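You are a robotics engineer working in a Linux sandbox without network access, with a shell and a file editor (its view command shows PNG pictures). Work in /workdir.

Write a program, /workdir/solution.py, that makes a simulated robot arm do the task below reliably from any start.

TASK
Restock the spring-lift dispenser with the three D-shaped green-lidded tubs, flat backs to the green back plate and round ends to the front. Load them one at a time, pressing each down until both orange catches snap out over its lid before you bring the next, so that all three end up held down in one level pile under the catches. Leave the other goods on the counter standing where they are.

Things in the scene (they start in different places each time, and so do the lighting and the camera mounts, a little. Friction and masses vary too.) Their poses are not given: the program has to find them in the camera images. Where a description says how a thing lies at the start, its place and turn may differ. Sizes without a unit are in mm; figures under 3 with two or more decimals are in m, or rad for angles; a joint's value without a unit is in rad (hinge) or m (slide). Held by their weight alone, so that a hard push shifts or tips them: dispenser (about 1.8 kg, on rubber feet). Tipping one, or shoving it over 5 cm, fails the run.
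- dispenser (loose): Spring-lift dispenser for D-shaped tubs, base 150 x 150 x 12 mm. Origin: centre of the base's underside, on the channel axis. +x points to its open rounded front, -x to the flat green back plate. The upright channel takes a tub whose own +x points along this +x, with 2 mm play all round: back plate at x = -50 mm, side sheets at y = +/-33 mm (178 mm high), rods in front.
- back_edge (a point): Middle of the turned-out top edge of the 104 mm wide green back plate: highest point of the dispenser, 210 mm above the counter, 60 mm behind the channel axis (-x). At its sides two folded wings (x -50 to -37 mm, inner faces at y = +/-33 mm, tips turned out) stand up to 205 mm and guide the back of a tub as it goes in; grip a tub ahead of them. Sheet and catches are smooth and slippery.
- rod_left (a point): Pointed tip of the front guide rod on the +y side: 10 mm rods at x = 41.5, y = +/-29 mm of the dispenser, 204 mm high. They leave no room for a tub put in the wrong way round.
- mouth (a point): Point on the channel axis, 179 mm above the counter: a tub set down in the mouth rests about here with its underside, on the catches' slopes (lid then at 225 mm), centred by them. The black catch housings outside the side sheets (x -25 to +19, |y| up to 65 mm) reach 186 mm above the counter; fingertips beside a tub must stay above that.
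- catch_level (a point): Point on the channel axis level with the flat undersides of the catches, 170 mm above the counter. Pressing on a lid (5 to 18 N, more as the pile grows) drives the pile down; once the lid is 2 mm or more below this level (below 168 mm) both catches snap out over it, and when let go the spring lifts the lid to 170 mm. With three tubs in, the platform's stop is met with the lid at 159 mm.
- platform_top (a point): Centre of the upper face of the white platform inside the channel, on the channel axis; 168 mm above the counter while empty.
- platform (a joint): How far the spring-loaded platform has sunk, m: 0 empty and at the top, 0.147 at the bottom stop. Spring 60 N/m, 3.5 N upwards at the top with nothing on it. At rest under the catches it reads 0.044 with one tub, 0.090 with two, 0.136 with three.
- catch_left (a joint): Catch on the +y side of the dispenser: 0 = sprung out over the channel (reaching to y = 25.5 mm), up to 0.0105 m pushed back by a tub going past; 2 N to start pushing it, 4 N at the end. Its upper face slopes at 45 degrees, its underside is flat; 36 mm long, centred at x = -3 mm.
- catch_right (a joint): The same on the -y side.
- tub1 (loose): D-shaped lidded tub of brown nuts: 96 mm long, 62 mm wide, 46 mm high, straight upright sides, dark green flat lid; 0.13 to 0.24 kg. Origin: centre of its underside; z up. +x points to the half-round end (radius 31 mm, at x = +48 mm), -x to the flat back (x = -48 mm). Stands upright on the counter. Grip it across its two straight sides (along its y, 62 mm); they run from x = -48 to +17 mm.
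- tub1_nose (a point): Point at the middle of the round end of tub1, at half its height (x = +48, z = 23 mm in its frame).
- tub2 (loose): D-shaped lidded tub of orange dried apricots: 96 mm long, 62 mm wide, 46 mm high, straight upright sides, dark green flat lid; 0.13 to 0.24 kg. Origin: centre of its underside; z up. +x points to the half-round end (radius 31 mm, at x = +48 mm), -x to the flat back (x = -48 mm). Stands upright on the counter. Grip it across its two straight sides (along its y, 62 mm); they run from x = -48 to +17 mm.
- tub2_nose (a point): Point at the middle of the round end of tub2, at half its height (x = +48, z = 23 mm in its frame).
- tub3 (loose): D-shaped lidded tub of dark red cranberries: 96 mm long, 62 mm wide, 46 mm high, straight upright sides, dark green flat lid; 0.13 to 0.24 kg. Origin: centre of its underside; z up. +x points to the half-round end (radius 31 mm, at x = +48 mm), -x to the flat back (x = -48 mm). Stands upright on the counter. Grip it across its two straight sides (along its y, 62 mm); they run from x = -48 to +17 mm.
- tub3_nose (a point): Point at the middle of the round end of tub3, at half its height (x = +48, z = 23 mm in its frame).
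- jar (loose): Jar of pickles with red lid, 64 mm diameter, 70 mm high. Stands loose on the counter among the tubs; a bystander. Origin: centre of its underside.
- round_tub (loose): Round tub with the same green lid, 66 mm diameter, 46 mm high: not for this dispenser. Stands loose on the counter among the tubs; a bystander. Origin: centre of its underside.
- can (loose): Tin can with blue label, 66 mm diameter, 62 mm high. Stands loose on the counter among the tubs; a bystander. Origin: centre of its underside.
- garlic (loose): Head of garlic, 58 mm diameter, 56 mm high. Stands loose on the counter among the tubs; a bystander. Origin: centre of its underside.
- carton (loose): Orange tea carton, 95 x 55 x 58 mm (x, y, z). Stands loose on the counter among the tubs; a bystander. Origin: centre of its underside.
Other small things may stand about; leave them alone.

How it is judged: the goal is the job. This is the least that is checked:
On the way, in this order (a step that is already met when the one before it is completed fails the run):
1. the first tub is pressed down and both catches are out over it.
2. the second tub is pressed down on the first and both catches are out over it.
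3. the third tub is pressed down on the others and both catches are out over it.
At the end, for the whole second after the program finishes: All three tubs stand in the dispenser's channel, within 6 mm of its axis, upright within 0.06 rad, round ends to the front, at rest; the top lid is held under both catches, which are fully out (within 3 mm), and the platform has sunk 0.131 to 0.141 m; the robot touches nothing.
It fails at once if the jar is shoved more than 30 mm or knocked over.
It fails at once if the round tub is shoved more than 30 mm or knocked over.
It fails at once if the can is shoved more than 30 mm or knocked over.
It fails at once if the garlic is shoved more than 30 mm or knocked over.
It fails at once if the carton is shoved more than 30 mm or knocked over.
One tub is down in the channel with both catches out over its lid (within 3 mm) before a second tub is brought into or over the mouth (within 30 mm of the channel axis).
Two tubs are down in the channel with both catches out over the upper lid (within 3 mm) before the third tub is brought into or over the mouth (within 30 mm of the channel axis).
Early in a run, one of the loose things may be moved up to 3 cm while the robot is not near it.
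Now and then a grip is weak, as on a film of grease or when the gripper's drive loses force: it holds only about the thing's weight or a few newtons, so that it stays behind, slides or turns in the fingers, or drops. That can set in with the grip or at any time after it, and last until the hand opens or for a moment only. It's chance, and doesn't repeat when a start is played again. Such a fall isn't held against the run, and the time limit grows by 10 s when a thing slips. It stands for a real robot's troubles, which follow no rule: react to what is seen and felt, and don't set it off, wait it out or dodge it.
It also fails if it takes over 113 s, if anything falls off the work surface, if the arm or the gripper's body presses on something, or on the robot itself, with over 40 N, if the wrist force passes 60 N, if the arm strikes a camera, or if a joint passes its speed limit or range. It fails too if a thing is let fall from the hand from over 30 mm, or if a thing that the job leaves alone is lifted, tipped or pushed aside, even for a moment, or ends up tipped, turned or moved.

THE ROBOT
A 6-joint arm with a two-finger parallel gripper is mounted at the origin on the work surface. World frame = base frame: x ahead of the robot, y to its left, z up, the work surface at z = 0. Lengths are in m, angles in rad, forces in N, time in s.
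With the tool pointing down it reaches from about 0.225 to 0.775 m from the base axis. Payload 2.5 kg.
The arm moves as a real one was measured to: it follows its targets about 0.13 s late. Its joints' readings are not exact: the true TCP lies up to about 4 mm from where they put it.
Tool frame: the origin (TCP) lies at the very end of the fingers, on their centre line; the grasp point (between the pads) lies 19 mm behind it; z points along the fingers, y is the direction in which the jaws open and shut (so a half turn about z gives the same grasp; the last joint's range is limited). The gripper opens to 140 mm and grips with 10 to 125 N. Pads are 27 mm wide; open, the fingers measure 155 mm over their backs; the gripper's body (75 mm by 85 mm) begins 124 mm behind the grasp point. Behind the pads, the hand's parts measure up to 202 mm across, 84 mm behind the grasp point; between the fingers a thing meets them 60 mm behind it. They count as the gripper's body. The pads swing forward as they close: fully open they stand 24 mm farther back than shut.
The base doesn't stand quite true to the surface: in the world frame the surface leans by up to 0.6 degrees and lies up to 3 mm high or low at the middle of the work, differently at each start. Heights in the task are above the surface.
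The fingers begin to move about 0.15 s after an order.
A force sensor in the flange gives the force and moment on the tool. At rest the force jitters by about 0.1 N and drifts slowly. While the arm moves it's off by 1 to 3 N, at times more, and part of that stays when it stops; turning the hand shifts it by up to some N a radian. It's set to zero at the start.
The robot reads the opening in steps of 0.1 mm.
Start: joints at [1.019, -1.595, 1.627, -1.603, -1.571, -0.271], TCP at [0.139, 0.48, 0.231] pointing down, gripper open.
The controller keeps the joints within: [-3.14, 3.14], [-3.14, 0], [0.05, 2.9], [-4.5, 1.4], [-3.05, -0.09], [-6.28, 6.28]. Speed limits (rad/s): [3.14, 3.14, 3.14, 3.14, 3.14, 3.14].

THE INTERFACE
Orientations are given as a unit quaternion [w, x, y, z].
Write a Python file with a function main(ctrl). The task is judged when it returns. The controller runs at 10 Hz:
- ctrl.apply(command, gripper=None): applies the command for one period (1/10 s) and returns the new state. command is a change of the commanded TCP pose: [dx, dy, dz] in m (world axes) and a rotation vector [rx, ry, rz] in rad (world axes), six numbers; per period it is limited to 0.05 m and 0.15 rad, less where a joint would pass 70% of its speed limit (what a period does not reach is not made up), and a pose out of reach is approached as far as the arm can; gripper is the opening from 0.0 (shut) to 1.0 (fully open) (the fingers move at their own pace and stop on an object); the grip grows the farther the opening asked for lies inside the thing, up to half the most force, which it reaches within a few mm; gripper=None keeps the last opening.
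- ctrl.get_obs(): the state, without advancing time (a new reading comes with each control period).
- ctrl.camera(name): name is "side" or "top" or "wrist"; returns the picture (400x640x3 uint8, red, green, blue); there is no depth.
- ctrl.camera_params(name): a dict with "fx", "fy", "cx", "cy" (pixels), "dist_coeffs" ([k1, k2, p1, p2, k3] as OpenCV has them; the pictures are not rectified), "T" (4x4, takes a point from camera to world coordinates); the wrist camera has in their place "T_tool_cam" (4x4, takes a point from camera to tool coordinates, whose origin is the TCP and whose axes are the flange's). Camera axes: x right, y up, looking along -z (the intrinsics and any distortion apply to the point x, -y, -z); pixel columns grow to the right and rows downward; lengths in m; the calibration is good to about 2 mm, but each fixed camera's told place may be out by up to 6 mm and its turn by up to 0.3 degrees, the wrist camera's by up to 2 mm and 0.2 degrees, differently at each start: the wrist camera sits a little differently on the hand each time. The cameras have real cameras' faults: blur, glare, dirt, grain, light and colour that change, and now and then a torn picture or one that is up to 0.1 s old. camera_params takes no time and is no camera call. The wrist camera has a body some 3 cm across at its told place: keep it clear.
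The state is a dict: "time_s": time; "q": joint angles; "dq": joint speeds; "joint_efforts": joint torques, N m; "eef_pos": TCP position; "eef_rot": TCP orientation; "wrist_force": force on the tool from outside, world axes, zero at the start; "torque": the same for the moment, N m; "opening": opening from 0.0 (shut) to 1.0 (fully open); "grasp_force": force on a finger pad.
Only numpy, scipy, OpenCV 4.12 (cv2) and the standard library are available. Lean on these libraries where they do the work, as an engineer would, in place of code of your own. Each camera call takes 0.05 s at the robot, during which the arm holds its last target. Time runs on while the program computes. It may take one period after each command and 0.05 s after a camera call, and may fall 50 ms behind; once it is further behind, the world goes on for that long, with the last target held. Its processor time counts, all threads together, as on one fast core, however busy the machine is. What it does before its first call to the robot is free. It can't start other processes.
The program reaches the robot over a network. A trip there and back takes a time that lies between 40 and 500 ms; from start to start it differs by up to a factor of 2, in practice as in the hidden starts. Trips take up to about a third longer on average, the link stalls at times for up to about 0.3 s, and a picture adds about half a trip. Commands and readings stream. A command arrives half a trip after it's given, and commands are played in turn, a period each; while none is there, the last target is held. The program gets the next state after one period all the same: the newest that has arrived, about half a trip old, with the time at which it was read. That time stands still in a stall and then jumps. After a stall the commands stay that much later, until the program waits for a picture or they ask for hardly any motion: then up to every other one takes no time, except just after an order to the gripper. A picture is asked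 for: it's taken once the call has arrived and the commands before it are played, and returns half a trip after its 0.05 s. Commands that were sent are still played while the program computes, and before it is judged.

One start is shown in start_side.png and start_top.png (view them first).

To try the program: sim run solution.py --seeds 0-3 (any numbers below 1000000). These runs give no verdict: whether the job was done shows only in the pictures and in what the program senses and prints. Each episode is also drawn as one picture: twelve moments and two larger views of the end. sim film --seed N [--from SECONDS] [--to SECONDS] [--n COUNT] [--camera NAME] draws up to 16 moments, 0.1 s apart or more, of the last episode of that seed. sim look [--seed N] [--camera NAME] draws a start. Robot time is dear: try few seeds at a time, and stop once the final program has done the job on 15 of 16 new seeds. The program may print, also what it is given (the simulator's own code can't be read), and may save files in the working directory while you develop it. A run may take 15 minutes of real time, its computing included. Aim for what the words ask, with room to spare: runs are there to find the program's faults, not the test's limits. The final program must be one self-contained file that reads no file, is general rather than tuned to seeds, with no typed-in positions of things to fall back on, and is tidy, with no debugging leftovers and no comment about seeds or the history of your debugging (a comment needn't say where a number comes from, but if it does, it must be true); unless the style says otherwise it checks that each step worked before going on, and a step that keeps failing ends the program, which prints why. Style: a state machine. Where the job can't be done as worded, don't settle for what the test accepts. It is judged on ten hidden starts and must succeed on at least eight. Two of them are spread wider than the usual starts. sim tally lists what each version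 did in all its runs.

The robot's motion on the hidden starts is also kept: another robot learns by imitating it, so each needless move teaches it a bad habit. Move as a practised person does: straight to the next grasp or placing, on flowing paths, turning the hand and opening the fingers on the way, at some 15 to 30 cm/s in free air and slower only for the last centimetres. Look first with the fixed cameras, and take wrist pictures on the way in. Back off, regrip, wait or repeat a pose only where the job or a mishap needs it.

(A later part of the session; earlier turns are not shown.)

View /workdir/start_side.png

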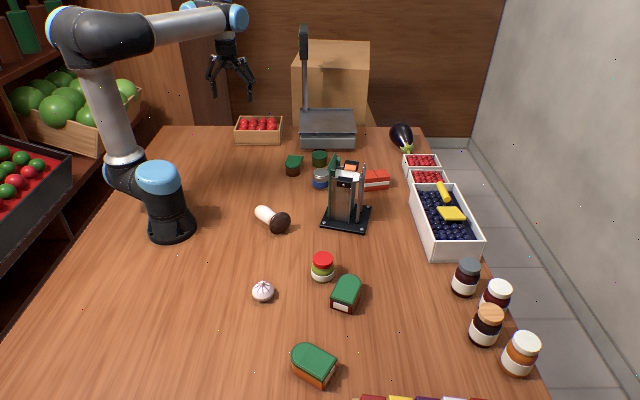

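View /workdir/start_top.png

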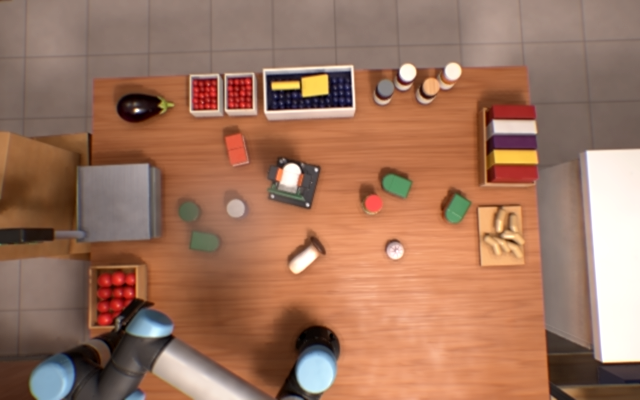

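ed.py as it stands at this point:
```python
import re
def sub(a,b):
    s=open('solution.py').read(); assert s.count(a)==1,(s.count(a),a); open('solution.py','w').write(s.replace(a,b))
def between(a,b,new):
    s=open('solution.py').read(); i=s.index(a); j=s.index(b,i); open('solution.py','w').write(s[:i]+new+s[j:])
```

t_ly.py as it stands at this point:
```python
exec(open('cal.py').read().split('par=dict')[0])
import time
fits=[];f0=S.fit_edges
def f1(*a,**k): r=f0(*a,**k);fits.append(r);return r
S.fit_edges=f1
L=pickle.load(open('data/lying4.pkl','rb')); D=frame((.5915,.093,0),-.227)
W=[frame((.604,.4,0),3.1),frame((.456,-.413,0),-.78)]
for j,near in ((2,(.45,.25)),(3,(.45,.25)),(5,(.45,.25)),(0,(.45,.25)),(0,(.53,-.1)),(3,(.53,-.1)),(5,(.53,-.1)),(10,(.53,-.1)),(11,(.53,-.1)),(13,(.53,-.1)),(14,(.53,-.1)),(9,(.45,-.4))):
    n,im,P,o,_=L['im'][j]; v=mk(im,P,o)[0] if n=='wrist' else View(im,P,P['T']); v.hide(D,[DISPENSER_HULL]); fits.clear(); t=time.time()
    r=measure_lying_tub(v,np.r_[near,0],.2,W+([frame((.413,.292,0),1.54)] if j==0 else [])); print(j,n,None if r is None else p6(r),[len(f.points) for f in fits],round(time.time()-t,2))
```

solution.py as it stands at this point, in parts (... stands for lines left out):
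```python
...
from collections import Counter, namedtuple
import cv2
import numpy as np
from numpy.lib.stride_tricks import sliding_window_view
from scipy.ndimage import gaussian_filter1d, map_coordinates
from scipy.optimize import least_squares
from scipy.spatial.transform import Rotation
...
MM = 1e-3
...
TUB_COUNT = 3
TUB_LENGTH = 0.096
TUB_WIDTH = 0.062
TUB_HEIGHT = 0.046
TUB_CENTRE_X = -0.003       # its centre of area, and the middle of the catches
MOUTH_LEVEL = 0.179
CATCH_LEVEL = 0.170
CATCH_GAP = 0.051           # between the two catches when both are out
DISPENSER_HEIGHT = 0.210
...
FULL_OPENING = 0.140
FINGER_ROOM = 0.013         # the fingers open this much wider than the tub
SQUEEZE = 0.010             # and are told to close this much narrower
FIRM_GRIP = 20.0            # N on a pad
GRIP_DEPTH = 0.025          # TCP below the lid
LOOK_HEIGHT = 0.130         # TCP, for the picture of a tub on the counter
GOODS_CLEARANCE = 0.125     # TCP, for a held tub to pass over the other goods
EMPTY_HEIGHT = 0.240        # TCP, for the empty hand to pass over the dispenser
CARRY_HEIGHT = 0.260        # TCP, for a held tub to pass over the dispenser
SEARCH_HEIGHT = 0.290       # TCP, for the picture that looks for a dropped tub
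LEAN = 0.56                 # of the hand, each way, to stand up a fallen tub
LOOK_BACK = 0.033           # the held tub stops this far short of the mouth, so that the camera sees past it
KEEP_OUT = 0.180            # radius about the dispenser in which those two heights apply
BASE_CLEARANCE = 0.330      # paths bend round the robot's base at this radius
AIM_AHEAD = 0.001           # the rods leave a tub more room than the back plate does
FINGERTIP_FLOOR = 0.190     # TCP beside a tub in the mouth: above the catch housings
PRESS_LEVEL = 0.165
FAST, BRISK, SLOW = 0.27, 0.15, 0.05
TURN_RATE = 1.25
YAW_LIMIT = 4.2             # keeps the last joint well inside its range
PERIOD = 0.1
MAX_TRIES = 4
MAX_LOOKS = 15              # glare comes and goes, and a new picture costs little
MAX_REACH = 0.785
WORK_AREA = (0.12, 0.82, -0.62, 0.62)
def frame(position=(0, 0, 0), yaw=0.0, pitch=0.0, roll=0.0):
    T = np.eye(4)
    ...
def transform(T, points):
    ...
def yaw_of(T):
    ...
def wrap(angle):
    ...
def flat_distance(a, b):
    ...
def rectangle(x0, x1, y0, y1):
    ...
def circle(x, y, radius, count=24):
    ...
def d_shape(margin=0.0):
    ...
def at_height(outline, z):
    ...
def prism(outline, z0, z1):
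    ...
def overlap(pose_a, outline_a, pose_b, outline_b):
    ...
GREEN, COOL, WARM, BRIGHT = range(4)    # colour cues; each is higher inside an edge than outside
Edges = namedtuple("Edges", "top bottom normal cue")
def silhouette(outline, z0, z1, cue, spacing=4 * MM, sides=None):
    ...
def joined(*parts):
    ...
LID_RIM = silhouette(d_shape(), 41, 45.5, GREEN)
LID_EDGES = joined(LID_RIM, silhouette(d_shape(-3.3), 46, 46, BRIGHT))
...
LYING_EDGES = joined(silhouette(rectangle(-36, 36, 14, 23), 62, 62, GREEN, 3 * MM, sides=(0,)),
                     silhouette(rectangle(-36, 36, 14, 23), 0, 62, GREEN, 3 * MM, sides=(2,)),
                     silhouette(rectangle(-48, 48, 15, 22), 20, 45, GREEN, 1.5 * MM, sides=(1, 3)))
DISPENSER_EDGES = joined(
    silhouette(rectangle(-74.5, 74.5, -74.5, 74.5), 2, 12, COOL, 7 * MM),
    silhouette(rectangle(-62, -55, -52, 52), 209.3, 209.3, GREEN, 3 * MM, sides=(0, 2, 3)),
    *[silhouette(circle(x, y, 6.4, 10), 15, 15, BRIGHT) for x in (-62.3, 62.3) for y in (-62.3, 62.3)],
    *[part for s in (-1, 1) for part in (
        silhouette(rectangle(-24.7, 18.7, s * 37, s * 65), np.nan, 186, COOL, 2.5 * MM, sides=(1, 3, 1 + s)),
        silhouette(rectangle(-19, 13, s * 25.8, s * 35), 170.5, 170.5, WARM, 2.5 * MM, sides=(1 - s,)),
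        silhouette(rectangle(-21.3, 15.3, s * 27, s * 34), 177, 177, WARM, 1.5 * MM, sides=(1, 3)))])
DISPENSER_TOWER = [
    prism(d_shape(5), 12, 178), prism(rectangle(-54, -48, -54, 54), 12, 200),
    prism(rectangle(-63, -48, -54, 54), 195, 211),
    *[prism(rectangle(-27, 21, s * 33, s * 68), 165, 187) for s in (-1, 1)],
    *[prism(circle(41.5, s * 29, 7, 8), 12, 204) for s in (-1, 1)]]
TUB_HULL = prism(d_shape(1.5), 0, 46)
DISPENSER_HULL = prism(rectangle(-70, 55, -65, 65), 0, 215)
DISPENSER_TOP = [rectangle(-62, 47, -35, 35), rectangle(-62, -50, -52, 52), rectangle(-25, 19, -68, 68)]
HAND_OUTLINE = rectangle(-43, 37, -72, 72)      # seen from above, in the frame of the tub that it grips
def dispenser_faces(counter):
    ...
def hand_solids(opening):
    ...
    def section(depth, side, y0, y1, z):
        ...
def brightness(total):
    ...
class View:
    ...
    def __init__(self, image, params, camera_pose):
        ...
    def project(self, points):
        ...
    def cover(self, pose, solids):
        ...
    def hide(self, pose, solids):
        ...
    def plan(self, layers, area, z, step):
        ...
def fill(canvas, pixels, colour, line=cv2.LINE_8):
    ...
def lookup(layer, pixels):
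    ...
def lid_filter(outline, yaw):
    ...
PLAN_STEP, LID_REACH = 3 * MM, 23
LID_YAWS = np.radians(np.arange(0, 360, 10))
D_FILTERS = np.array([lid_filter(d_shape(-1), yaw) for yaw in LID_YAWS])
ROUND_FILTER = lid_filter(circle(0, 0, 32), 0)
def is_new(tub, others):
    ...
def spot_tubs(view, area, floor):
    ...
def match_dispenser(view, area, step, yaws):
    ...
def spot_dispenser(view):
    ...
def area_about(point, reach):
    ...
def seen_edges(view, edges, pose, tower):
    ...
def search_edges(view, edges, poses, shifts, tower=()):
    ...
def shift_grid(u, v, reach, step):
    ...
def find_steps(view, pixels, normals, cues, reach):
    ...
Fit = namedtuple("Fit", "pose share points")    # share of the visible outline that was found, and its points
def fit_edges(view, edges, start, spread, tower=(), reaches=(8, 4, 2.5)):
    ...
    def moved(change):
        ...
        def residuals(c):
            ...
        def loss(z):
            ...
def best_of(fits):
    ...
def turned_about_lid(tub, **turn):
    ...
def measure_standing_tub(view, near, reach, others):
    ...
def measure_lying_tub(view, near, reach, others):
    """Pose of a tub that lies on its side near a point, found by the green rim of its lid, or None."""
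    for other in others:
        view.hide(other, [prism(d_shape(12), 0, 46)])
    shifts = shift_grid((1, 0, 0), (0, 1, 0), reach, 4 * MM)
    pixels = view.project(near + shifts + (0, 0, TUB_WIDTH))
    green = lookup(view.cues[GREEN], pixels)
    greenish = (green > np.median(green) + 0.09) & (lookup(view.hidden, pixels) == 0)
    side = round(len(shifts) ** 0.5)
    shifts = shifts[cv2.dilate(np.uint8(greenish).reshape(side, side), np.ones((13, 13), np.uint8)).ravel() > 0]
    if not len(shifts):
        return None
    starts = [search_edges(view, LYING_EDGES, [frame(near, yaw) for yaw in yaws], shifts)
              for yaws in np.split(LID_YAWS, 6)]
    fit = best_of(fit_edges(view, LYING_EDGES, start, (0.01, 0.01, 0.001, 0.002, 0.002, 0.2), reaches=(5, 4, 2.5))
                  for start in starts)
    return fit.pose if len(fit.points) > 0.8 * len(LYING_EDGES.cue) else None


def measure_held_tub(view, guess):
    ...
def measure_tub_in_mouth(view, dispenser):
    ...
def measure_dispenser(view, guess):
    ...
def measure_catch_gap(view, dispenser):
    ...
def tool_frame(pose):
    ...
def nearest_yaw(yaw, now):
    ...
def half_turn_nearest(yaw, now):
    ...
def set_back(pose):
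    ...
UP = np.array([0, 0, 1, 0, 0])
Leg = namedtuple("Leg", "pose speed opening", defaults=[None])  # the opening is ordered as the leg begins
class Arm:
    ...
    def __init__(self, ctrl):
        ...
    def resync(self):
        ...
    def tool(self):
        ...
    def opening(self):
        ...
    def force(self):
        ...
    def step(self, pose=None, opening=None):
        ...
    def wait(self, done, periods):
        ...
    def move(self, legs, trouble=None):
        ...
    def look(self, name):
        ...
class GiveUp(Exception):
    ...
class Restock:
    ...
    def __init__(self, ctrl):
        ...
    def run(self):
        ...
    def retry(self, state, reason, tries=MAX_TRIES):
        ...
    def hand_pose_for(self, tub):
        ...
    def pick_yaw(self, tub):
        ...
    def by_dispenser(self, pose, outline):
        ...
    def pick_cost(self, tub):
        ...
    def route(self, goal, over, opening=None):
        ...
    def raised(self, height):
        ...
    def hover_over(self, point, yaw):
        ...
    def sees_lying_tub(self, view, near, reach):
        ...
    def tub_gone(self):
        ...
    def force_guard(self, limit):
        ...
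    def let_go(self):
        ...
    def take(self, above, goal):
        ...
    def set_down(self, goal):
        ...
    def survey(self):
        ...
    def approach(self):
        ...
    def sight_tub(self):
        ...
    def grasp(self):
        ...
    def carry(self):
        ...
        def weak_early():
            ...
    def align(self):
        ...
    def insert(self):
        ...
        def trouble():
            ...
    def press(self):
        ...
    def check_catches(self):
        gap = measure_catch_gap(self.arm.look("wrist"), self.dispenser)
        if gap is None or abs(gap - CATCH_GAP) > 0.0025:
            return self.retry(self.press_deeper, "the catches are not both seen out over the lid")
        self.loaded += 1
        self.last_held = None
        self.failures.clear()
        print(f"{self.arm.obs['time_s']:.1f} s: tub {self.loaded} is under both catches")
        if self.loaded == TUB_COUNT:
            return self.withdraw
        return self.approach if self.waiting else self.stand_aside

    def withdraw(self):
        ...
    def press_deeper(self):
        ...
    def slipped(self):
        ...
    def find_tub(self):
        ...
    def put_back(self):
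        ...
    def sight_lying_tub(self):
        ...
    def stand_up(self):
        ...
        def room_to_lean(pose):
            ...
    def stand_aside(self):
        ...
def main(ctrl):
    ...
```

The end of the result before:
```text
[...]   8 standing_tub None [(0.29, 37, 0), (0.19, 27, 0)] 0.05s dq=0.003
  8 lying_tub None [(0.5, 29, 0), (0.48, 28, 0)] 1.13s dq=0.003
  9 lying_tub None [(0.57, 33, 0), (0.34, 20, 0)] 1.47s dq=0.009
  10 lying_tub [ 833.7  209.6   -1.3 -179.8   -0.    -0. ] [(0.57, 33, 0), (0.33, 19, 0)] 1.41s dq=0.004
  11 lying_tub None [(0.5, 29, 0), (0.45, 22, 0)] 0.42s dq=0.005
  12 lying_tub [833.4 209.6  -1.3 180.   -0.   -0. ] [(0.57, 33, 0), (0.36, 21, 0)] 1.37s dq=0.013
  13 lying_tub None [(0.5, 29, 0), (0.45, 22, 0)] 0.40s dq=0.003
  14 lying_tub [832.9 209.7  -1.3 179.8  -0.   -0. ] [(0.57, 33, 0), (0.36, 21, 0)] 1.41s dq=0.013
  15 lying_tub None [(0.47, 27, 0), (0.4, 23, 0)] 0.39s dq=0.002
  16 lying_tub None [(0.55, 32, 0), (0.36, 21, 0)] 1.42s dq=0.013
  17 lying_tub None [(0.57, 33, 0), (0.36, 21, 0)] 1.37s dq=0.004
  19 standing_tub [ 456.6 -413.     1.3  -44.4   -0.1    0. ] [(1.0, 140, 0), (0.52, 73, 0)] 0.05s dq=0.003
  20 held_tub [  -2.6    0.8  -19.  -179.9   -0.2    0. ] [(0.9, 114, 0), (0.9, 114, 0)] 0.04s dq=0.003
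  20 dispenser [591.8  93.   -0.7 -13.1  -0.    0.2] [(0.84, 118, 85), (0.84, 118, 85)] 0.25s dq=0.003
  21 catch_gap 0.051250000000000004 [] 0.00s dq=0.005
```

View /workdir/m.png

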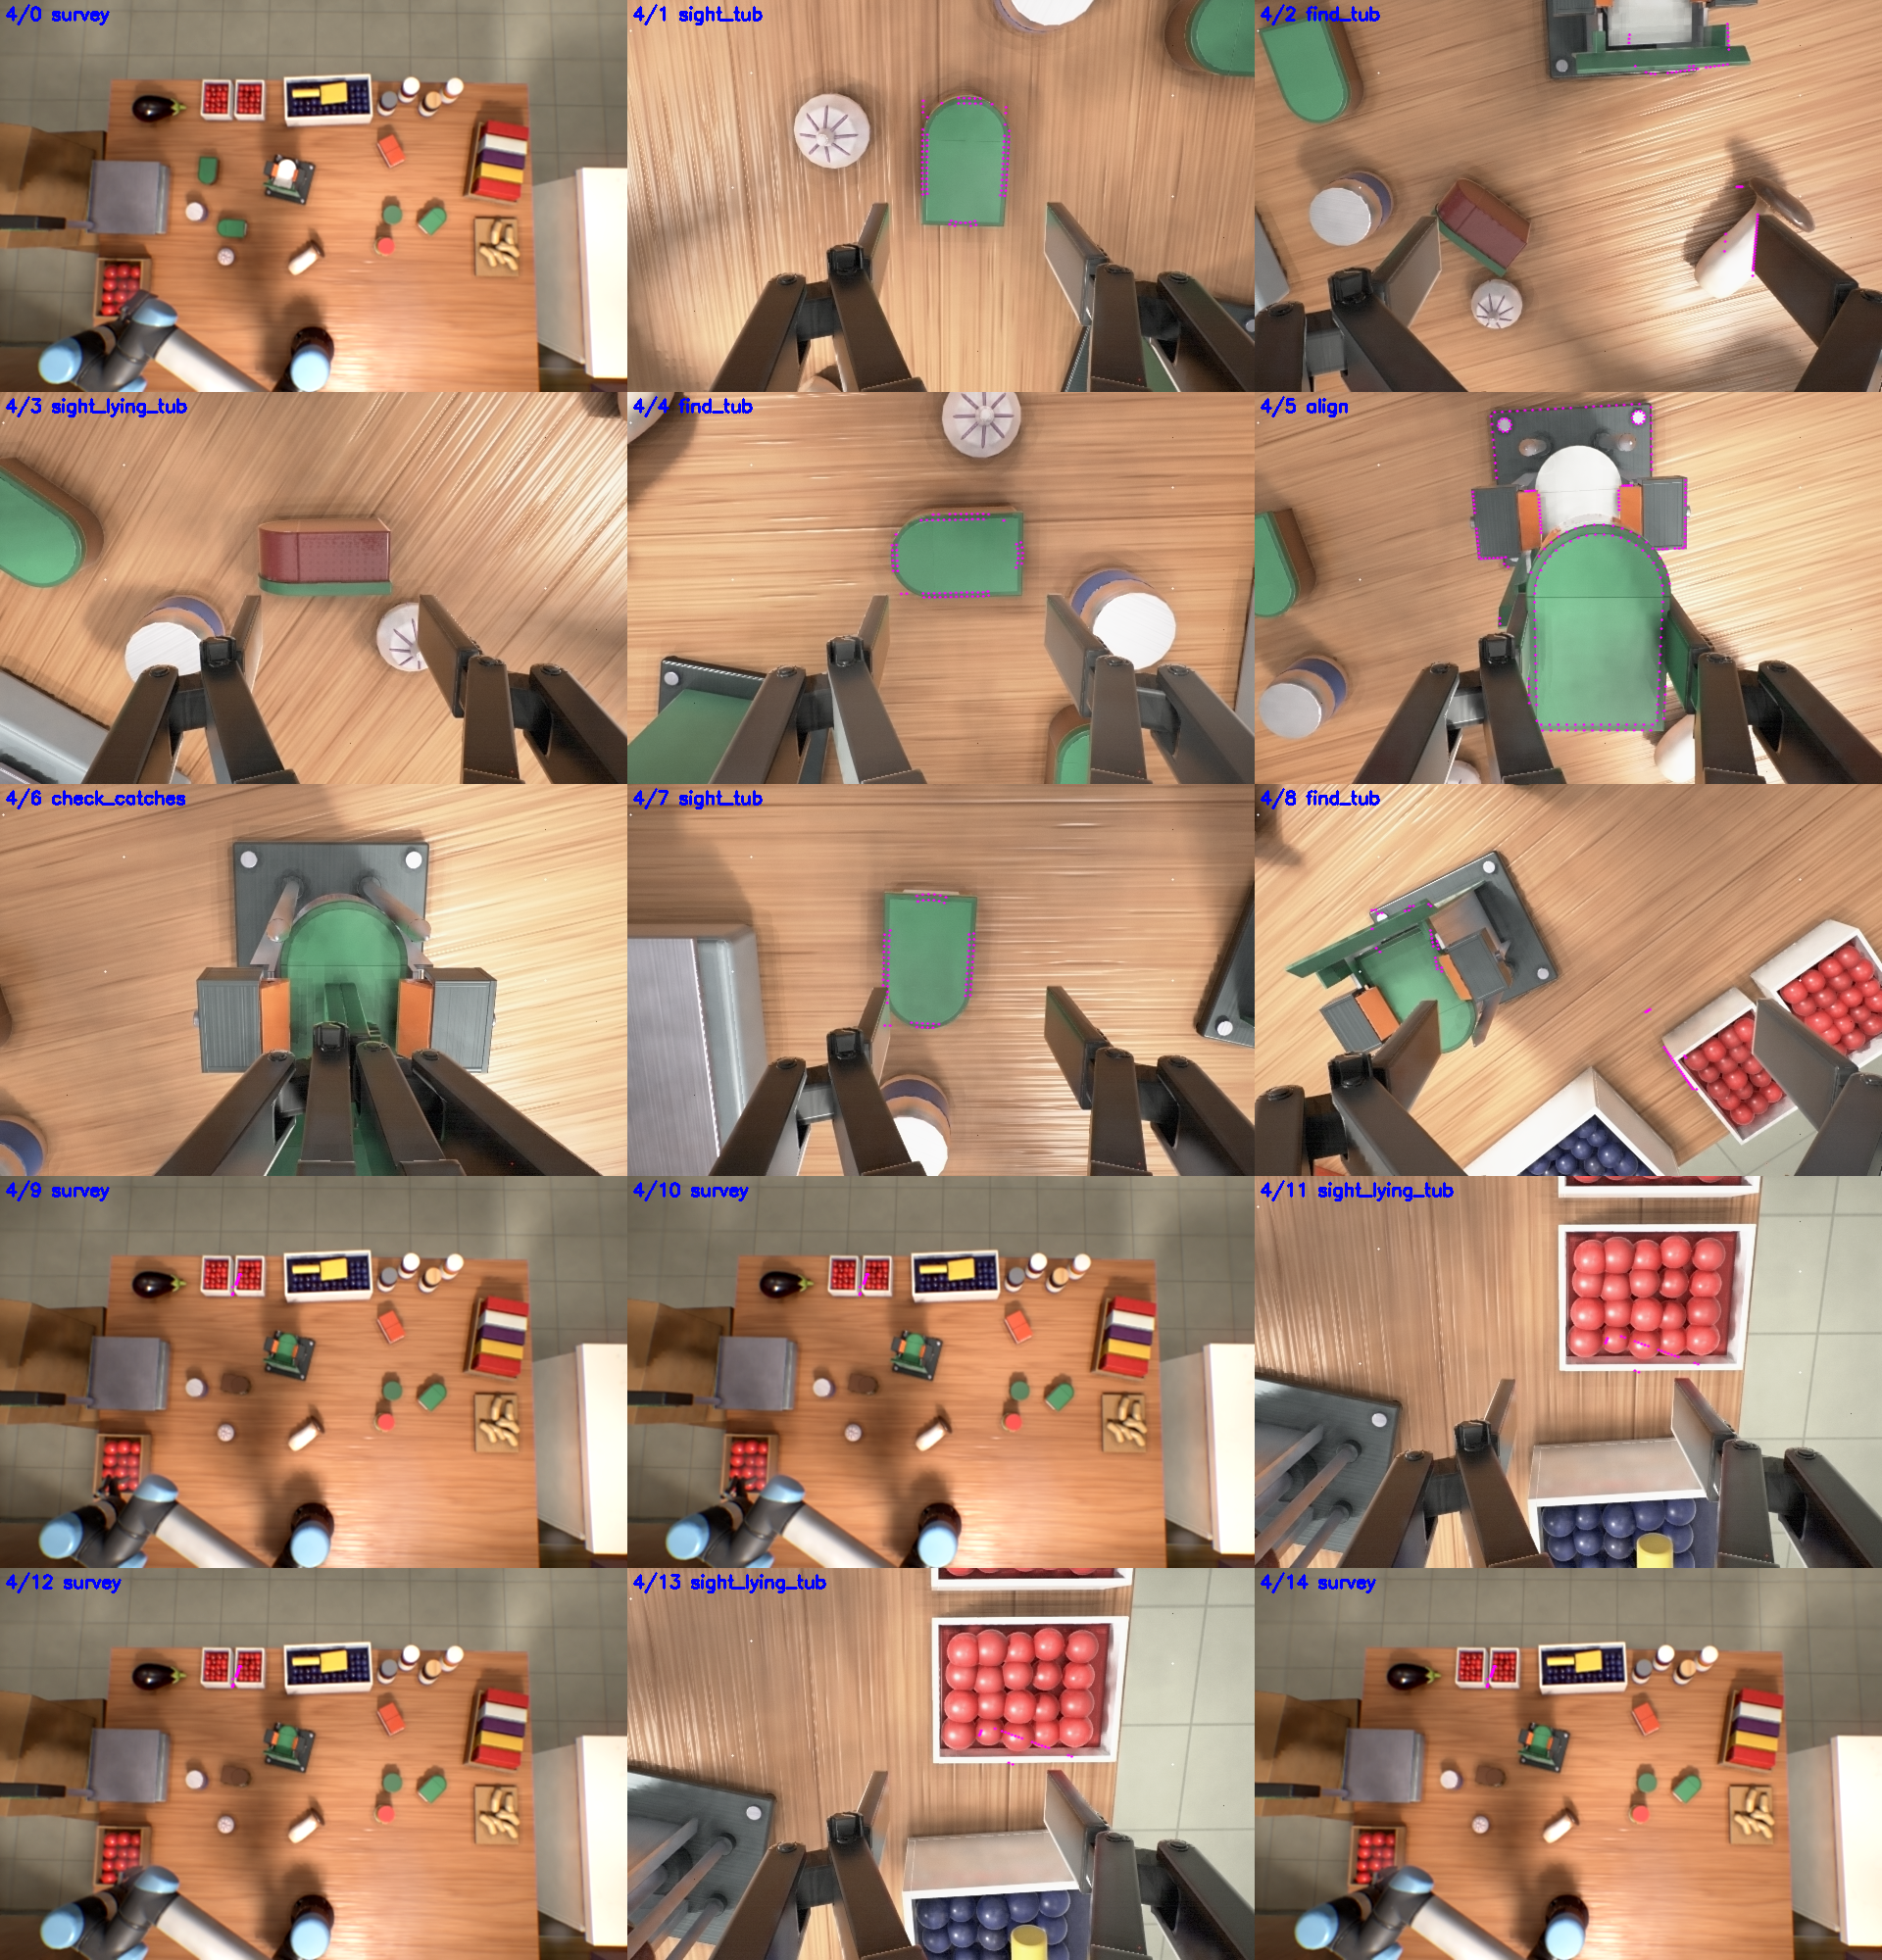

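```bash
cd /workdir; python3 - <<'E'
from ed import *
sub('''np.median(green) + 0.09) & (lookup(view.hidden, pixels) == 0)
''','''np.median(green) + 0.06) & (lookup(view.hidden, pixels) == 0)
    greenish &= np.linalg.norm((near + shifts)[:, :2], axis=1) < MAX_REACH - 0.03
''')
sub('''        if gap is None or abs(gap - CATCH_GAP) > 0.0025:
            return self.retry(self.press_deeper, "the catches are not both seen out over the lid")
''','''        if gap is None or gap < CATCH_GAP - 0.003:
            return self.retry(self.check_catches, "no lid is to be seen between the catches", MAX_LOOKS)
        if gap > CATCH_GAP + 0.002:
            return self.retry(self.press_deeper, "the catches are not both out over the lid", tries=3)
''')
E
python3 t_ly.py | grep -v side; awk 'length>120{print FILENAME": "FNR}' solution.py; sed -n '1,62p;395,900p' solution.py
```

```text
2 wrist None [0, 18, 20, 0, 0, 16] 1.49
3 top [417.84 291.8    0.01  33.2    0.     0.  ] [53, 29, 25, 31, 31, 29] 1.67
0 top None [23, 29, 20, 26, 29, 22] 1.18
0 top None [17, 18, 29, 27, 29, 17] 1.02
3 top None [16, 22, 29, 26, 29, 18] 1.1
10 wrist [ 537.08 -130.99   -0.19  153.92    0.     -0.01] [24, 24, 51, 24, 28, 27] 0.55
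11 top None [16, 0, 29, 29, 29, 18] 1.7
14 wrist [ 520.21 -164.45   -0.33  -26.84   -0.     -0.  ] [26, 0, 29, 50, 16, 53] 1.47
9 wrist None [0, 14, 0, 0, 0, 0] 0.7
solution.py: 534
"""Restock the spring-lift dispenser with three D-shaped tubs.

The top camera gives the rough layout. The wrist camera measures each tub on the way
in, and then the held tub and the dispenser in one picture, so that the errors of the
camera mount and of the arm cancel. A tub is set into the mouth and let go, and is then
pressed down with the shut fingers until both catches are seen out over its lid.
"""
from collections import Counter, namedtuple

import cv2
import numpy as np
from numpy.lib.stride_tricks import sliding_window_view
from scipy.ndimage import gaussian_filter1d, map_coordinates
from scipy.optimize import least_squares
from scipy.spatial.transform import Rotation

cv2.setNumThreads(1)
MM = 1e-3

# The things.
TUB_COUNT = 3
TUB_LENGTH = 0.096
TUB_WIDTH = 0.062
TUB_HEIGHT = 0.046
TUB_CENTRE_X = -0.003       # its centre of area, and the middle of the catches
MOUTH_LEVEL = 0.179
CATCH_LEVEL = 0.170
CATCH_GAP = 0.051           # between the two catches when both are out
DISPENSER_HEIGHT = 0.210

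# How the job is done.
FULL_OPENING = 0.140
FINGER_ROOM = 0.013         # the fingers open this much wider than the tub
SQUEEZE = 0.010             # and are told to close this much narrower
FIRM_GRIP = 20.0            # N on a pad
GRIP_DEPTH = 0.025          # TCP below the lid
LOOK_HEIGHT = 0.130         # TCP, for the picture of a tub on the counter
GOODS_CLEARANCE = 0.125     # TCP, for a held tub to pass over the other goods
EMPTY_HEIGHT = 0.240        # TCP, for the empty hand to pass over the dispenser
CARRY_HEIGHT = 0.260        # TCP, for a held tub to pass over the dispenser
SEARCH_HEIGHT = 0.290       # TCP, for the picture that looks for a dropped tub
LEAN = 0.56                 # of the hand, each way, to stand up a fallen tub
LOOK_BACK = 0.033           # the held tub stops this far short of the mouth, so that the camera sees past it
KEEP_OUT = 0.180            # radius about the dispenser in which those two heights apply
BASE_CLEARANCE = 0.330      # paths bend round the robot's base at this radius
AIM_AHEAD = 0.001           # the rods leave a tub more room than the back plate does
FINGERTIP_FLOOR = 0.190     # TCP beside a tub in the mouth: above the catch housings
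PRESS_LEVEL = 0.165
FAST, BRISK, SLOW = 0.27, 0.15, 0.05
TURN_RATE = 1.25
YAW_LIMIT = 4.2             # keeps the last joint well inside its range
PERIOD = 0.1
MAX_TRIES = 4
MAX_LOOKS = 15              # glare comes and goes, and a new picture costs little
MAX_REACH = 0.785
WORK_AREA = (0.12, 0.82, -0.62, 0.62)


# ---------------------------------------------------------------- geometry

def frame(position=(0, 0, 0), yaw=0.0, pitch=0.0, roll=0.0):
    T = np.eye(4)
def fit_edges(view, edges, start, spread, tower=(), reaches=(8, 4, 2.5)):
    """Refine a pose on the picture's edges. spread: how far it may move along and turn about its own axes."""
    def moved(change):
        change = change * spread
        return start @ frame(change[:3], *change[:2:-1])

    change = np.zeros(6)
    for reach in reaches:
        points, normals, cues = seen_edges(view, edges, moved(change), tower)
        pixels = view.project(transform(moved(change), points))
        visible = lookup(view.hidden, pixels) == 0
        offsets, clear = find_steps(view, pixels, normals, cues, reach)
        use = visible & clear & ((cues != BRIGHT) | (reach < 5))    # bright edges are fine detail
        if use.sum() < 20:
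            return Fit(start, 0.0, points[:0])
        points, normals, targets = points[use], normals[use], (pixels + normals * offsets[:, None])[use]

        def residuals(c):
            return np.r_[np.sum((view.project(transform(moved(c), points)) - targets) * normals, axis=1), c]

        def loss(z):
            """Cauchy for the edges, quadratic for the six terms that hold the pose near its start."""
            rho = np.array([np.log1p(z), 1 / (1 + z), -1 / (1 + z) ** 2])
            rho[:, -6:] = z[-6:], np.ones(6), np.zeros(6)
            return rho

        result = least_squares(residuals, change, loss=loss, f_scale=reach / 3, max_nfev=15, ftol=1e-3)
        change = result.x
    good = np.abs(result.fun[:-6]) < 1.5
    return Fit(moved(change), good.sum() / visible.sum(), points[good])


def best_of(fits):
    return max(fits, key=lambda fit: len(fit.points) * fit.share)


def turned_about_lid(tub, **turn):
    return tub @ frame((0, 0, TUB_HEIGHT), **turn) @ frame((0, 0, -TUB_HEIGHT))


def measure_standing_tub(view, near, reach, others):
    """Pose of the tub that stands nearest to a point and is none of the others, or None."""
    spots = [spot for spot in spot_tubs(view, area_about(near, reach), near[2]) if is_new(spot, others)]
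    for spot in sorted(spots, key=lambda spot: flat_distance(spot[:3, 3], near)):
        fit = best_of(fit_edges(view, LID_EDGES, spot @ frame(yaw=turn), (0.01, 0.01, 0.01, 0.004, 0.004, 0.2))
                      for turn in (0, np.pi))
        if fit.share > 0.55 and len(fit.points) > 55:
            return fit.pose
    return None


def measure_lying_tub(view, near, reach, others):
    """Pose of a tub that lies on its side near a point, found by the green rim of its lid, or None."""
    for other in others:
        view.hide(other, [prism(d_shape(12), 0, 46)])
    shifts = shift_grid((1, 0, 0), (0, 1, 0), reach, 4 * MM)
    pixels = view.project(near + shifts + (0, 0, TUB_WIDTH))
    green = lookup(view.cues[GREEN], pixels)
    greenish = (green > np.median(green) + 0.06) & (lookup(view.hidden, pixels) == 0)
    greenish &= np.linalg.norm((near + shifts)[:, :2], axis=1) < MAX_REACH - 0.03
    side = round(len(shifts) ** 0.5)
    shifts = shifts[cv2.dilate(np.uint8(greenish).reshape(side, side), np.ones((13, 13), np.uint8)).ravel() > 0]
    if not len(shifts):
        return None
    starts = [search_edges(view, LYING_EDGES, [frame(near, yaw) for yaw in yaws], shifts)
              for yaws in np.split(LID_YAWS, 6)]
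    fit = best_of(fit_edges(view, LYING_EDGES, start, (0.01, 0.01, 0.001, 0.002, 0.002, 0.2), reaches=(5, 4, 2.5))
                  for start in starts)
    return fit.pose if len(fit.points) > 0.8 * len(LYING_EDGES.cue) else None


def measure_held_tub(view, guess):
    """Pose of the tub between the fingers, where it may have slid or turned, or None."""
    spread = (0.01, 0.003, 0.01, 0.004, 0.1, 0.01)
    fit = fit_edges(view, LID_EDGES, guess, spread)
    if fit.share < 0.7:
        poses = [turned_about_lid(guess, pitch=pitch) for pitch in np.arange(-0.9, 0.91, 0.15)]
        start = search_edges(view, LID_RIM, poses, shift_grid(guess[:3, 0], guess[:3, 2], 0.033, 3 * MM))
        fit = best_of([fit, fit_edges(view, LID_EDGES, start, spread)])
    if abs(fit.pose[:3, 0] @ guess[:3, 2]) < 0.06:      # too small a turn to tell from none
        fit = fit_edges(view, LID_EDGES, turned_about_lid(fit.pose, pitch=fit.pose[:3, 0] @ guess[:3, 2]),
                        (0.01, 0.003, 0.01, 0.004, 0.004, 0.01), reaches=(4, 2.5))
    as_gripped = np.linalg.norm(fit.pose[:3, 3] - guess[:3, 3]) < 0.004
    return fit.pose if fit.share > (0.4 if as_gripped else 0.55) else None


def measure_tub_in_mouth(view, dispenser):
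    """Pose of a tub that lies in or on the dispenser's mouth, or None."""
    shifts = shift_grid(dispenser[:3, 0], dispenser[:3, 1], 0.048, 4 * MM)
    fits = [fit_edges(view, LID_EDGES, dispenser @ frame((0, 0, MOUTH_LEVEL), pitch=pitch),
                      (0.003, 0.002, 0.003, 0.02, 0.05, 0.03), reaches=(4, 4, 2.5)) for pitch in (-0.07, 0, 0.07)]
    for height in (0.155, 0.175, 0.195, 0.210):
        poses = [turned_about_lid(dispenser @ frame((0, 0, height)), yaw=yaw, pitch=pitch)
                 for yaw in (-0.4, -0.2, 0, 0.2, 0.4) for pitch in (-0.5, 0, 0.5)]
        fits.append(fit_edges(view, LID_EDGES, search_edges(view, LID_RIM, poses, shifts),
                              (0.01, 0.01, 0.02, 0.1, 0.2, 0.2), reaches=(10, 7, 4, 2.5)))
    fit = best_of(fits)
    above_catches = transform(np.linalg.inv(dispenser) @ fit.pose, (0, 0, TUB_HEIGHT))[2] > CATCH_LEVEL + 0.012
    return fit.pose if fit.share > 0.55 and above_catches else None


def measure_dispenser(view, guess):
    """Pose of the dispenser, which may stand some centimetres from guess, or None."""
    poses = [frame(guess[:3, 3], yaw_of(guess) + turn) for turn in np.arange(-0.24, 0.25, 0.06)]
    shifts = shift_grid((1, 0, 0), (0, 1, 0), 0.044, 4 * MM)
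    start = search_edges(view, DISPENSER_EDGES, poses, shifts, DISPENSER_TOWER)
    # It has parallel edges a few pixels apart, so fit from several starts and keep the best.
    fit = best_of(fit_edges(view, DISPENSER_EDGES, start @ frame((shift * MM, 0, 0)),
                            (0.01, 0.01, 0.01, 0.01, 0.01, 0.1), DISPENSER_TOWER, reaches)
                  for shift, reaches in ((0, (8, 4, 2.5)), (-2.5, (4, 4, 2.5)), (0, (4, 4, 2.5)), (2.5, (4, 4, 2.5))))
    return fit.pose if fit.share > 0.55 and np.sum(fit.points[:, 2] > 0.1) >= 20 else None


def measure_catch_gap(view, dispenser):
    """Width of the green lid that shows between the two catches, or None."""
    y = np.arange(16, 38, 0.25) * MM
    x = np.arange(-4, 12, 1.0) * MM
    gap = 0.0
    for side in (-1, 1):
        grid = np.stack(np.broadcast_arrays(x[:, None], side * y, CATCH_LEVEL), axis=-1)
        pixels = view.project(transform(dispenser, grid))
        profile = map_coordinates(view.cues[GREEN], [pixels[..., 1], pixels[..., 0]], order=1).mean(axis=0)
        fall = -gaussian_filter1d(profile, 2, order=1)
        if fall.max() < 0.003:
            return None
        gap += y[fall.argmax()]
    return gap


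# ---------------------------------------------------------------- the arm

def tool_frame(pose):
    """Frame of the tool for a pose (x, y, z, yaw, pitch); with no pitch it points straight down."""
    return frame(pose[:3], pose[3], pose[4], np.pi)


def nearest_yaw(yaw, now):
    """The hand's yaw, equal to yaw up to whole turns, that takes the least turning from now."""
    options = wrap(yaw) + 2 * np.pi * np.arange(-1, 2)
    return min(options[np.abs(options) < max(YAW_LIMIT, min(abs(now), YAW_LIMIT) + 0.5)], key=lambda option: abs(option - now))


def half_turn_nearest(yaw, now):
    """Likewise up to half turns, which give the same grasp."""
    return min((nearest_yaw(yaw + flip, now) for flip in (0, np.pi)), key=lambda option: abs(option - now))


def set_back(pose):
    return pose - LOOK_BACK * np.array([np.cos(pose[3]), np.sin(pose[3]), 0, 0, 0])


UP = np.array([0, 0, 1, 0, 0])
Leg = namedtuple("Leg", "pose speed opening", defaults=[None])  # the opening is ordered as the leg begins


class Arm:
    """Streams smooth paths to the robot and takes its pictures."""

    def __init__(self, ctrl):
        self.ctrl = ctrl
        self.obs = ctrl.get_obs()
        self.pose = np.zeros(5)
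        self.resync()

    def resync(self):
        """Take the arm's pose as the target: the controller does not make up motion that it had to cut short."""
        self.target = self.tool()
        yaw = self.pose[3] + wrap(yaw_of(self.target) - self.pose[3])
        self.pose = np.r_[self.target[:3, 3], yaw, self.pose[4]]

    def tool(self):
        T = frame(self.obs["eef_pos"])
        T[:3, :3] = Rotation.from_quat(np.roll(self.obs["eef_rot"], -1)).as_matrix()
        return T

    def opening(self):
        return self.obs["opening"] * FULL_OPENING

    def force(self):
        return np.array(self.obs["wrist_force"])

    def step(self, pose=None, opening=None):
        if pose is not None:
            self.pose = np.array(pose)
        target = tool_frame(self.pose)
        turn = Rotation.from_matrix(target[:3, :3] @ self.target[:3, :3].T).as_rotvec()
        command = np.r_[target[:3, 3] - self.target[:3, 3], turn]
        self.target = target
        self.obs = self.ctrl.apply(command, None if opening is None else opening / FULL_OPENING)

    def wait(self, done, periods):
        """Hold still until done() or for so many periods; says whether it came true."""
        for _ in range(periods):
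            if done():
                return True
            self.step()
        return done()

    def move(self, legs, trouble=None):
        """Run through the legs on one rounded path. Brakes and returns False once trouble() is true."""
        corners = np.array([self.pose] + [leg.pose for leg in legs])
        changes = np.diff(corners, axis=0)
        times = np.r_[0, np.cumsum(1e-3 + np.maximum(
            np.linalg.norm(changes[:, :3], axis=1) / [leg.speed for leg in legs],
            np.linalg.norm(changes[:, 3:], axis=1) / TURN_RATE))]
        blend = 0.5
        lags, weights = np.linspace(0, blend, 21), np.sin(np.linspace(0, np.pi, 21))
        orders = [(t + blend / 2, leg.opening) for t, leg in zip(times, legs) if leg.opening is not None]
        for t in np.arange(PERIOD, times[-1] + blend + PERIOD, PERIOD):
            pose = np.array([np.average(np.interp(t - lags, times, axis), weights=weights) for axis in corners.T])
            stride = pose - self.pose
            self.step(pose, orders.pop(0)[1] if orders and t >= orders[0][0] else None)
            if trouble and trouble():
                if np.linalg.norm(stride[:3]) > BRISK * PERIOD:
                    for share in (0.6, 0.25):
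                        self.step(self.pose + share * stride)
                return False
        return True

    def look(self, name):
        params = self.ctrl.camera_params(name)
        if name != "wrist":
            return View(self.ctrl.camera(name), params, np.array(params["T"]))
        self.step()     # the arm follows late, and must be at rest in the picture
        self.step()
        image = self.ctrl.camera(name)
        self.obs = self.ctrl.get_obs()
        drift = np.abs(self.tool() - self.target)
        if np.abs(self.obs["dq"]).max() < 0.02 and (drift[:3, 3].max() > 0.002 or drift.max() > 0.01):
            self.resync()
        view = View(image, params, self.tool() @ np.array(params["T_tool_cam"]))
        view.hide(self.tool(), hand_solids(self.opening()))
        return view


# ---------------------------------------------------------------- the job

class GiveUp(Exception):
    pass


class Restock:
    """State machine: each state is a method that does one step, checks it and returns the next state."""

    def __init__(self, ctrl):
        self.arm = Arm(ctrl)
        self.parking = self.arm.pose.copy()     # leaves the top camera a free view
        self.dispenser = None
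        self.waiting = []           # rough poses of the other tubs on the counter
        self.tub = None             # pose of the tub being loaded, as last seen at rest
        self.home = None            # where it was first picked from: a place known to be free
        self.last_held = None       # the point of the counter over which the hand last had it
        self.in_hand = None         # its pose in the tool frame
        self.span = TUB_WIDTH       # its size between the fingers
        self.loaded = 0
        self.failures = Counter()

    def run(self):
        state = self.survey
        while state:
            state = state()

    def retry(self, state, reason, tries=MAX_TRIES):
        self.failures[reason] += 1
        if self.failures[reason] >= tries:
            raise GiveUp(reason)
        print(f"{self.arm.obs['time_s']:.1f} s: {reason}")
        return state

    # Planning.

    def hand_pose_for(self, tub):
        """Pose of the hand that puts the held tub at the given pose."""
        tool = tub @ np.linalg.inv(self.in_hand)
        pitch = -np.arcsin(tool[2, 0])
        pose = np.r_[0, 0, 0, nearest_yaw(yaw_of(tool), self.arm.pose[3]), pitch if abs(pitch) > 0.035 else 0.0]
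        pose[:3] = tub[:3, 3] - (tool_frame(pose) @ self.in_hand)[:3, 3]
        return pose

    def pick_yaw(self, tub):
        """Of the two ways round to grip a tub, the one with less turning, there and on to the dispenser."""
        now = self.arm.pose[3]
        options = [(nearest_yaw(yaw_of(tub) + flip, now), yaw_of(self.dispenser) + flip) for flip in (0, np.pi)]
        return min(options, key=lambda o: abs(o[0] - now) + abs(nearest_yaw(o[1], o[0]) - o[0]))[0]

    def by_dispenser(self, pose, outline):
        return any(overlap(pose, outline, self.dispenser, part) for part in DISPENSER_TOP)

    def pick_cost(self, tub):
        """Tubs with room around them come first, then the one that is quickest to reach."""
        cramped = self.by_dispenser(tub, rectangle(-70, 70, -100, 100)) or any(
            overlap(tub, rectangle(-22, 16, -52, 52), other, d_shape()) for other in self.waiting if other is not tub)
        return cramped, max(flat_distance(tub[:3, 3], self.arm.pose) / FAST,
                            abs(self.pick_yaw(tub) - self.arm.pose[3]) / TURN_RATE)

    def route(self, goal, over, opening=None):
        """Legs that rise clear of the goods and go on to goal, passing the dispenser at the height over."""
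        start, centre = self.arm.pose.copy(), self.dispenser[:3, 3]
        start[2] = max(start[2], centre[2] + (over if flat_distance(start, centre) < KEEP_OUT else GOODS_CLEARANCE))
        corners = np.linspace(start, goal, 40)
        radii = np.linalg.norm(corners[:, :2], axis=1, keepdims=True)
        corners[:, :2] *= np.maximum(1, min(BASE_CLEARANCE, radii[0, 0], radii[-1, 0]) / radii)
        near = np.linalg.norm(corners[:, :2] - centre[:2], axis=1) < KEEP_OUT
        corners[near, 2] = np.maximum(corners[near, 2], centre[2] + over)
        fixed = np.unique(np.r_[0, np.flatnonzero(near), len(corners) - 1])
        corners[:, 2] = np.interp(np.arange(len(corners)), fixed, corners[fixed, 2])
        travelled = np.r_[0, np.cumsum(np.linalg.norm(np.diff(corners[:, :3], axis=0), axis=1) + 1e-6)]
        corners[:, 3:] = start[3:] + np.outer(travelled / travelled[-1], goal[3:] - start[3:])
        return [Leg(corner, FAST, opening if i == 1 else None) for i, corner in enumerate(corners)]

    def raised(self, height):
        """The hand's present pose, at this height above the counter."""
        return np.r_[self.arm.pose[:2], self.dispenser[2, 3] + height, self.arm.pose[3:]]

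    def hover_over(self, point, yaw):
        """Bring the empty hand to where the wrist camera sees this point of the counter."""
        distance = flat_distance(point, self.dispenser[:3, 3])
        height = np.interp(distance, (KEEP_OUT + 0.02, KEEP_OUT + 0.12), (EMPTY_HEIGHT, LOOK_HEIGHT))
        goal = np.r_[point[:2], self.dispenser[2, 3] + height, yaw, 0]
        self.arm.move(self.route(goal, EMPTY_HEIGHT, TUB_WIDTH + FINGER_ROOM))

    # Sensing and gripping.

    def sees_lying_tub(self, view, near, reach):
        view.hide(self.dispenser, [DISPENSER_HULL])
        tub = measure_lying_tub(view, np.r_[near[:2], self.home[2, 3]], reach, self.waiting)
        if tub is not None:
            self.tub = tub
        return tub is not None

    def tub_gone(self):
        """Whether the fingers have closed past the tub's size. Notes where it was last held."""
        gone = self.arm.opening() < self.span - 0.7 * SQUEEZE
        if not gone:
            self.last_held = np.r_[self.arm.obs["eef_pos"][:2], self.dispenser[2, 3]]
        return gone

    def force_guard(self, limit):
        """A test for the wrist force having changed by more than limit from now."""
        rest = self.arm.force()
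        return lambda: np.linalg.norm(self.arm.force() - rest) > limit

    def let_go(self):
        self.arm.step(opening=self.span + FINGER_ROOM)
        self.arm.step()

    def take(self, above, goal):
        """Go down from above to goal and grip the tub. If that fails, go back up and say why."""
        arm = self.arm
        legs = [Leg(above, FAST, self.span + FINGER_ROOM), Leg(goal + 0.015 * UP, BRISK), Leg(goal, 1.5 * SLOW)]
        self.last_held = np.r_[goal[:2], self.dispenser[2, 3]]
        if arm.move(legs, self.force_guard(15)):
            arm.step(opening=self.span - SQUEEZE)
            closed = arm.wait(lambda: arm.obs["grasp_force"] > FIRM_GRIP or self.tub_gone(), 15)
            if closed and abs(arm.opening() - self.span) < 0.005:
                self.in_hand = np.linalg.inv(tool_frame(goal)) @ self.tub
                return None
            self.let_go()
            problem = "the fingers got no firm grip on the tub"
        else:
            problem = "the hand met something on the way down"
        arm.move([Leg(above, BRISK)])
        return problem

    def set_down(self, goal):
        """Take the held tub to the hand pose goal on the counter, and let go. False if it is lost on the way."""
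        arm = self.arm
        above = np.r_[goal[:2], max(arm.pose[2], self.home[2, 3] + GOODS_CLEARANCE), goal[3:]]
        legs = self.route(above, GOODS_CLEARANCE if flat_distance(goal, arm.pose) < 0.03 else CARRY_HEIGHT)
        # Make sure that the tub is still held before the fingertips go below the level of a standing tub's lid.
        arm.move(legs + [Leg(goal + GRIP_DEPTH * UP, BRISK)], self.tub_gone)
        arm.wait(lambda: self.tub_gone() or abs(arm.tool()[2, 3] - arm.pose[2]) < 0.002, 10)
        if self.tub_gone():
            return False
        arm.move([Leg(goal + 0.002 * UP, SLOW)], self.force_guard(10))
        self.let_go()
        self.last_held = self.home[:3, 3]
        return True

    # The states of one loading.

    def survey(self):
        """Find the dispenser and the tubs with the top camera; the side camera helps if a tub is missing."""
        self.waiting = []
        wanted = TUB_COUNT - self.loaded
        for name in ("top", "top", "side"):
            view = self.arm.look(name)
            if self.dispenser is None:
                self.dispenser = spot_dispenser(view)
            if self.dispenser is None:
                return self.retry(self.survey, "the dispenser is not in the top picture", MAX_LOOKS)
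            view.hide(self.dispenser, [DISPENSER_HULL])
            for tub in spot_tubs(view, WORK_AREA, 0.0):
                if len(self.waiting) < wanted and is_new(tub, self.waiting) and np.hypot(*tub[:2, 3]) < MAX_REACH:
                    self.waiting.append(tub)
            if len(self.waiting) == wanted:
                break
            if name == "top" and self.last_held is not None and self.sees_lying_tub(view, self.last_held, 0.2):
                return self.sight_lying_tub
        if not self.waiting:
            return self.retry(self.survey, "no tub is to be seen upright or on its side")
        return self.approach

    def approach(self):
        self.tub, *self.waiting = sorted(self.waiting, key=self.pick_cost)
        self.hover_over(self.tub[:3, 3], self.pick_yaw(self.tub))
        return self.sight_tub

    def sight_tub(self):
        for reach in (0.065, 0.065, 0.12):
            view = self.arm.look("wrist")
            tub = measure_standing_tub(view, self.tub[:3, 3], reach, self.waiting)
            if tub is not None:
                self.tub = tub
                return self.grasp
        if self.last_held is not None and self.sees_lying_tub(view, self.tub[:3, 3], 0.08):
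            return self.sight_lying_tub
        return self.retry(self.stand_aside, "the tub is not in the wrist picture")

    def grasp(self):
        """Grip across the straight sides; end to end only if the dispenser leaves the hand no room for that."""
        arm, hover = self.arm, self.arm.pose
        on_counter = self.tub[2, 3] < 0.1
        if self.last_held is None:
            self.home = self.tub
        endwise = (on_counter and self.by_dispenser(self.tub, HAND_OUTLINE)
                   and flat_distance(self.tub[:3, 3], self.home[:3, 3]) > 0.01)
        self.span = TUB_LENGTH if endwise else TUB_WIDTH
        point = transform(self.tub, (0 if endwise else TUB_CENTRE_X, 0, TUB_HEIGHT - GRIP_DEPTH))
        if not on_counter:
            point[2] = max(point[2], self.dispenser[2, 3] + FINGERTIP_FLOOR)
        goal = np.r_[point, half_turn_nearest(yaw_of(self.tub) + endwise * np.pi / 2, hover[3]), 0]
        close_by = flat_distance(point, self.dispenser[:3, 3]) < KEEP_OUT
        above = goal + UP * (max(hover[2] - goal[2], 0.04) if close_by else 0.075)
        problem = self.take(above, goal)
        if problem:
            return self.retry(self.find_tub, problem)
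        return self.put_back if endwise else self.carry

    def carry(self):
        """Bring the tub to the mouth. If the grip feels weak early on the way, stand it back instead."""
        arm = self.arm

        def weak_early():
            hand = arm.tool()[:3, 3]
            return (arm.obs["grasp_force"] < FIRM_GRIP and hand[2] > self.home[2, 3] + 0.08
                    and flat_distance(hand, self.home[:3, 3]) < 0.03)

        goal = self.hand_pose_for(self.dispenser @ frame((0, 0, CARRY_HEIGHT - TUB_HEIGHT + GRIP_DEPTH)))
        if arm.move(self.route(set_back(goal), CARRY_HEIGHT), lambda: self.tub_gone() or weak_early()):
            return self.align
        return self.slipped if self.tub_gone() else self.retry(self.put_back, "the grip has gone weak")

    def align(self):
        view = self.arm.look("wrist")
        if self.tub_gone():
            return self.slipped
        tub = measure_held_tub(view, self.arm.tool() @ self.in_hand)
        if tub is None:
            reason = "the held tub can't be made out"
            return self.retry(self.put_back if self.failures[reason] == 1 else self.align, reason)
        self.in_hand = np.linalg.inv(self.arm.tool()) @ tub
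        fingers = np.linalg.inv(self.in_hand)
        if abs(fingers[0, 3] - TUB_CENTRE_X) > 0.015 or abs(fingers[0, 2]) > 0.35:
            return self.retry(self.put_back, "the tub has shifted too far in the fingers")
        view.hide(tub, [TUB_HULL])
        dispenser = measure_dispenser(view, self.dispenser)
        if dispenser is None:
            return self.retry(self.align, "the dispenser is not in the wrist picture", MAX_LOOKS)
        surprise = flat_distance(dispenser[:3, 3], self.dispenser[:3, 3])
        self.dispenser = dispenser
        if surprise > 0.035:
            return self.retry(self.carry, "the dispenser is not where it was")
        return self.insert

    def insert(self):
        """Lower the tub between the guides and leave it on the catches' slopes, which centre it."""
        arm, hover = self.arm, self.arm.pose
        above, seated = (self.hand_pose_for(self.dispenser @ frame((AIM_AHEAD, 0, z)))
                         for z in (DISPENSER_HEIGHT + 0.012, MOUTH_LEVEL - 0.001))
        seated[2] = max(seated[2], self.dispenser[2, 3] + FINGERTIP_FLOOR + 0.014 * abs(seated[4]))
        pushing = self.force_guard(18)

        def trouble():
            return self.tub_gone() or (pushing() and arm.tool()[2, 3] > seated[2] + 0.005)

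        if not arm.move([Leg(above, 2 * SLOW), Leg(seated, SLOW)], trouble):
            arm.move([Leg(above, BRISK), Leg(hover, BRISK)])
            return self.slipped if self.tub_gone() else self.retry(self.align, "the tub jammed in the mouth")
        self.let_go()
        return self.press

    def press(self):
        """Rise over the lid, shut the fingers, and press the pile below the catches."""
        arm, lid = self.arm, MOUTH_LEVEL + TUB_HEIGHT
        yaw = half_turn_nearest(yaw_of(self.dispenser), arm.pose[3])
        above, touch, down = (np.r_[transform(self.dispenser, (TUB_CENTRE_X, 0, z)), yaw, 0]
                              for z in (lid + 0.032, lid + 0.007, PRESS_LEVEL))
        if not arm.move([Leg(above, BRISK), Leg(touch, 1.5 * SLOW, 0.0), Leg(down, SLOW)], self.force_guard(30)):
            arm.move([Leg(above, BRISK)])
            return self.retry(self.find_tub, "the tub would not go down")
        return self.check_catches

    def check_catches(self):
        gap = measure_catch_gap(self.arm.look("wrist"), self.dispenser)
        if gap is None or gap < CATCH_GAP - 0.003:
```

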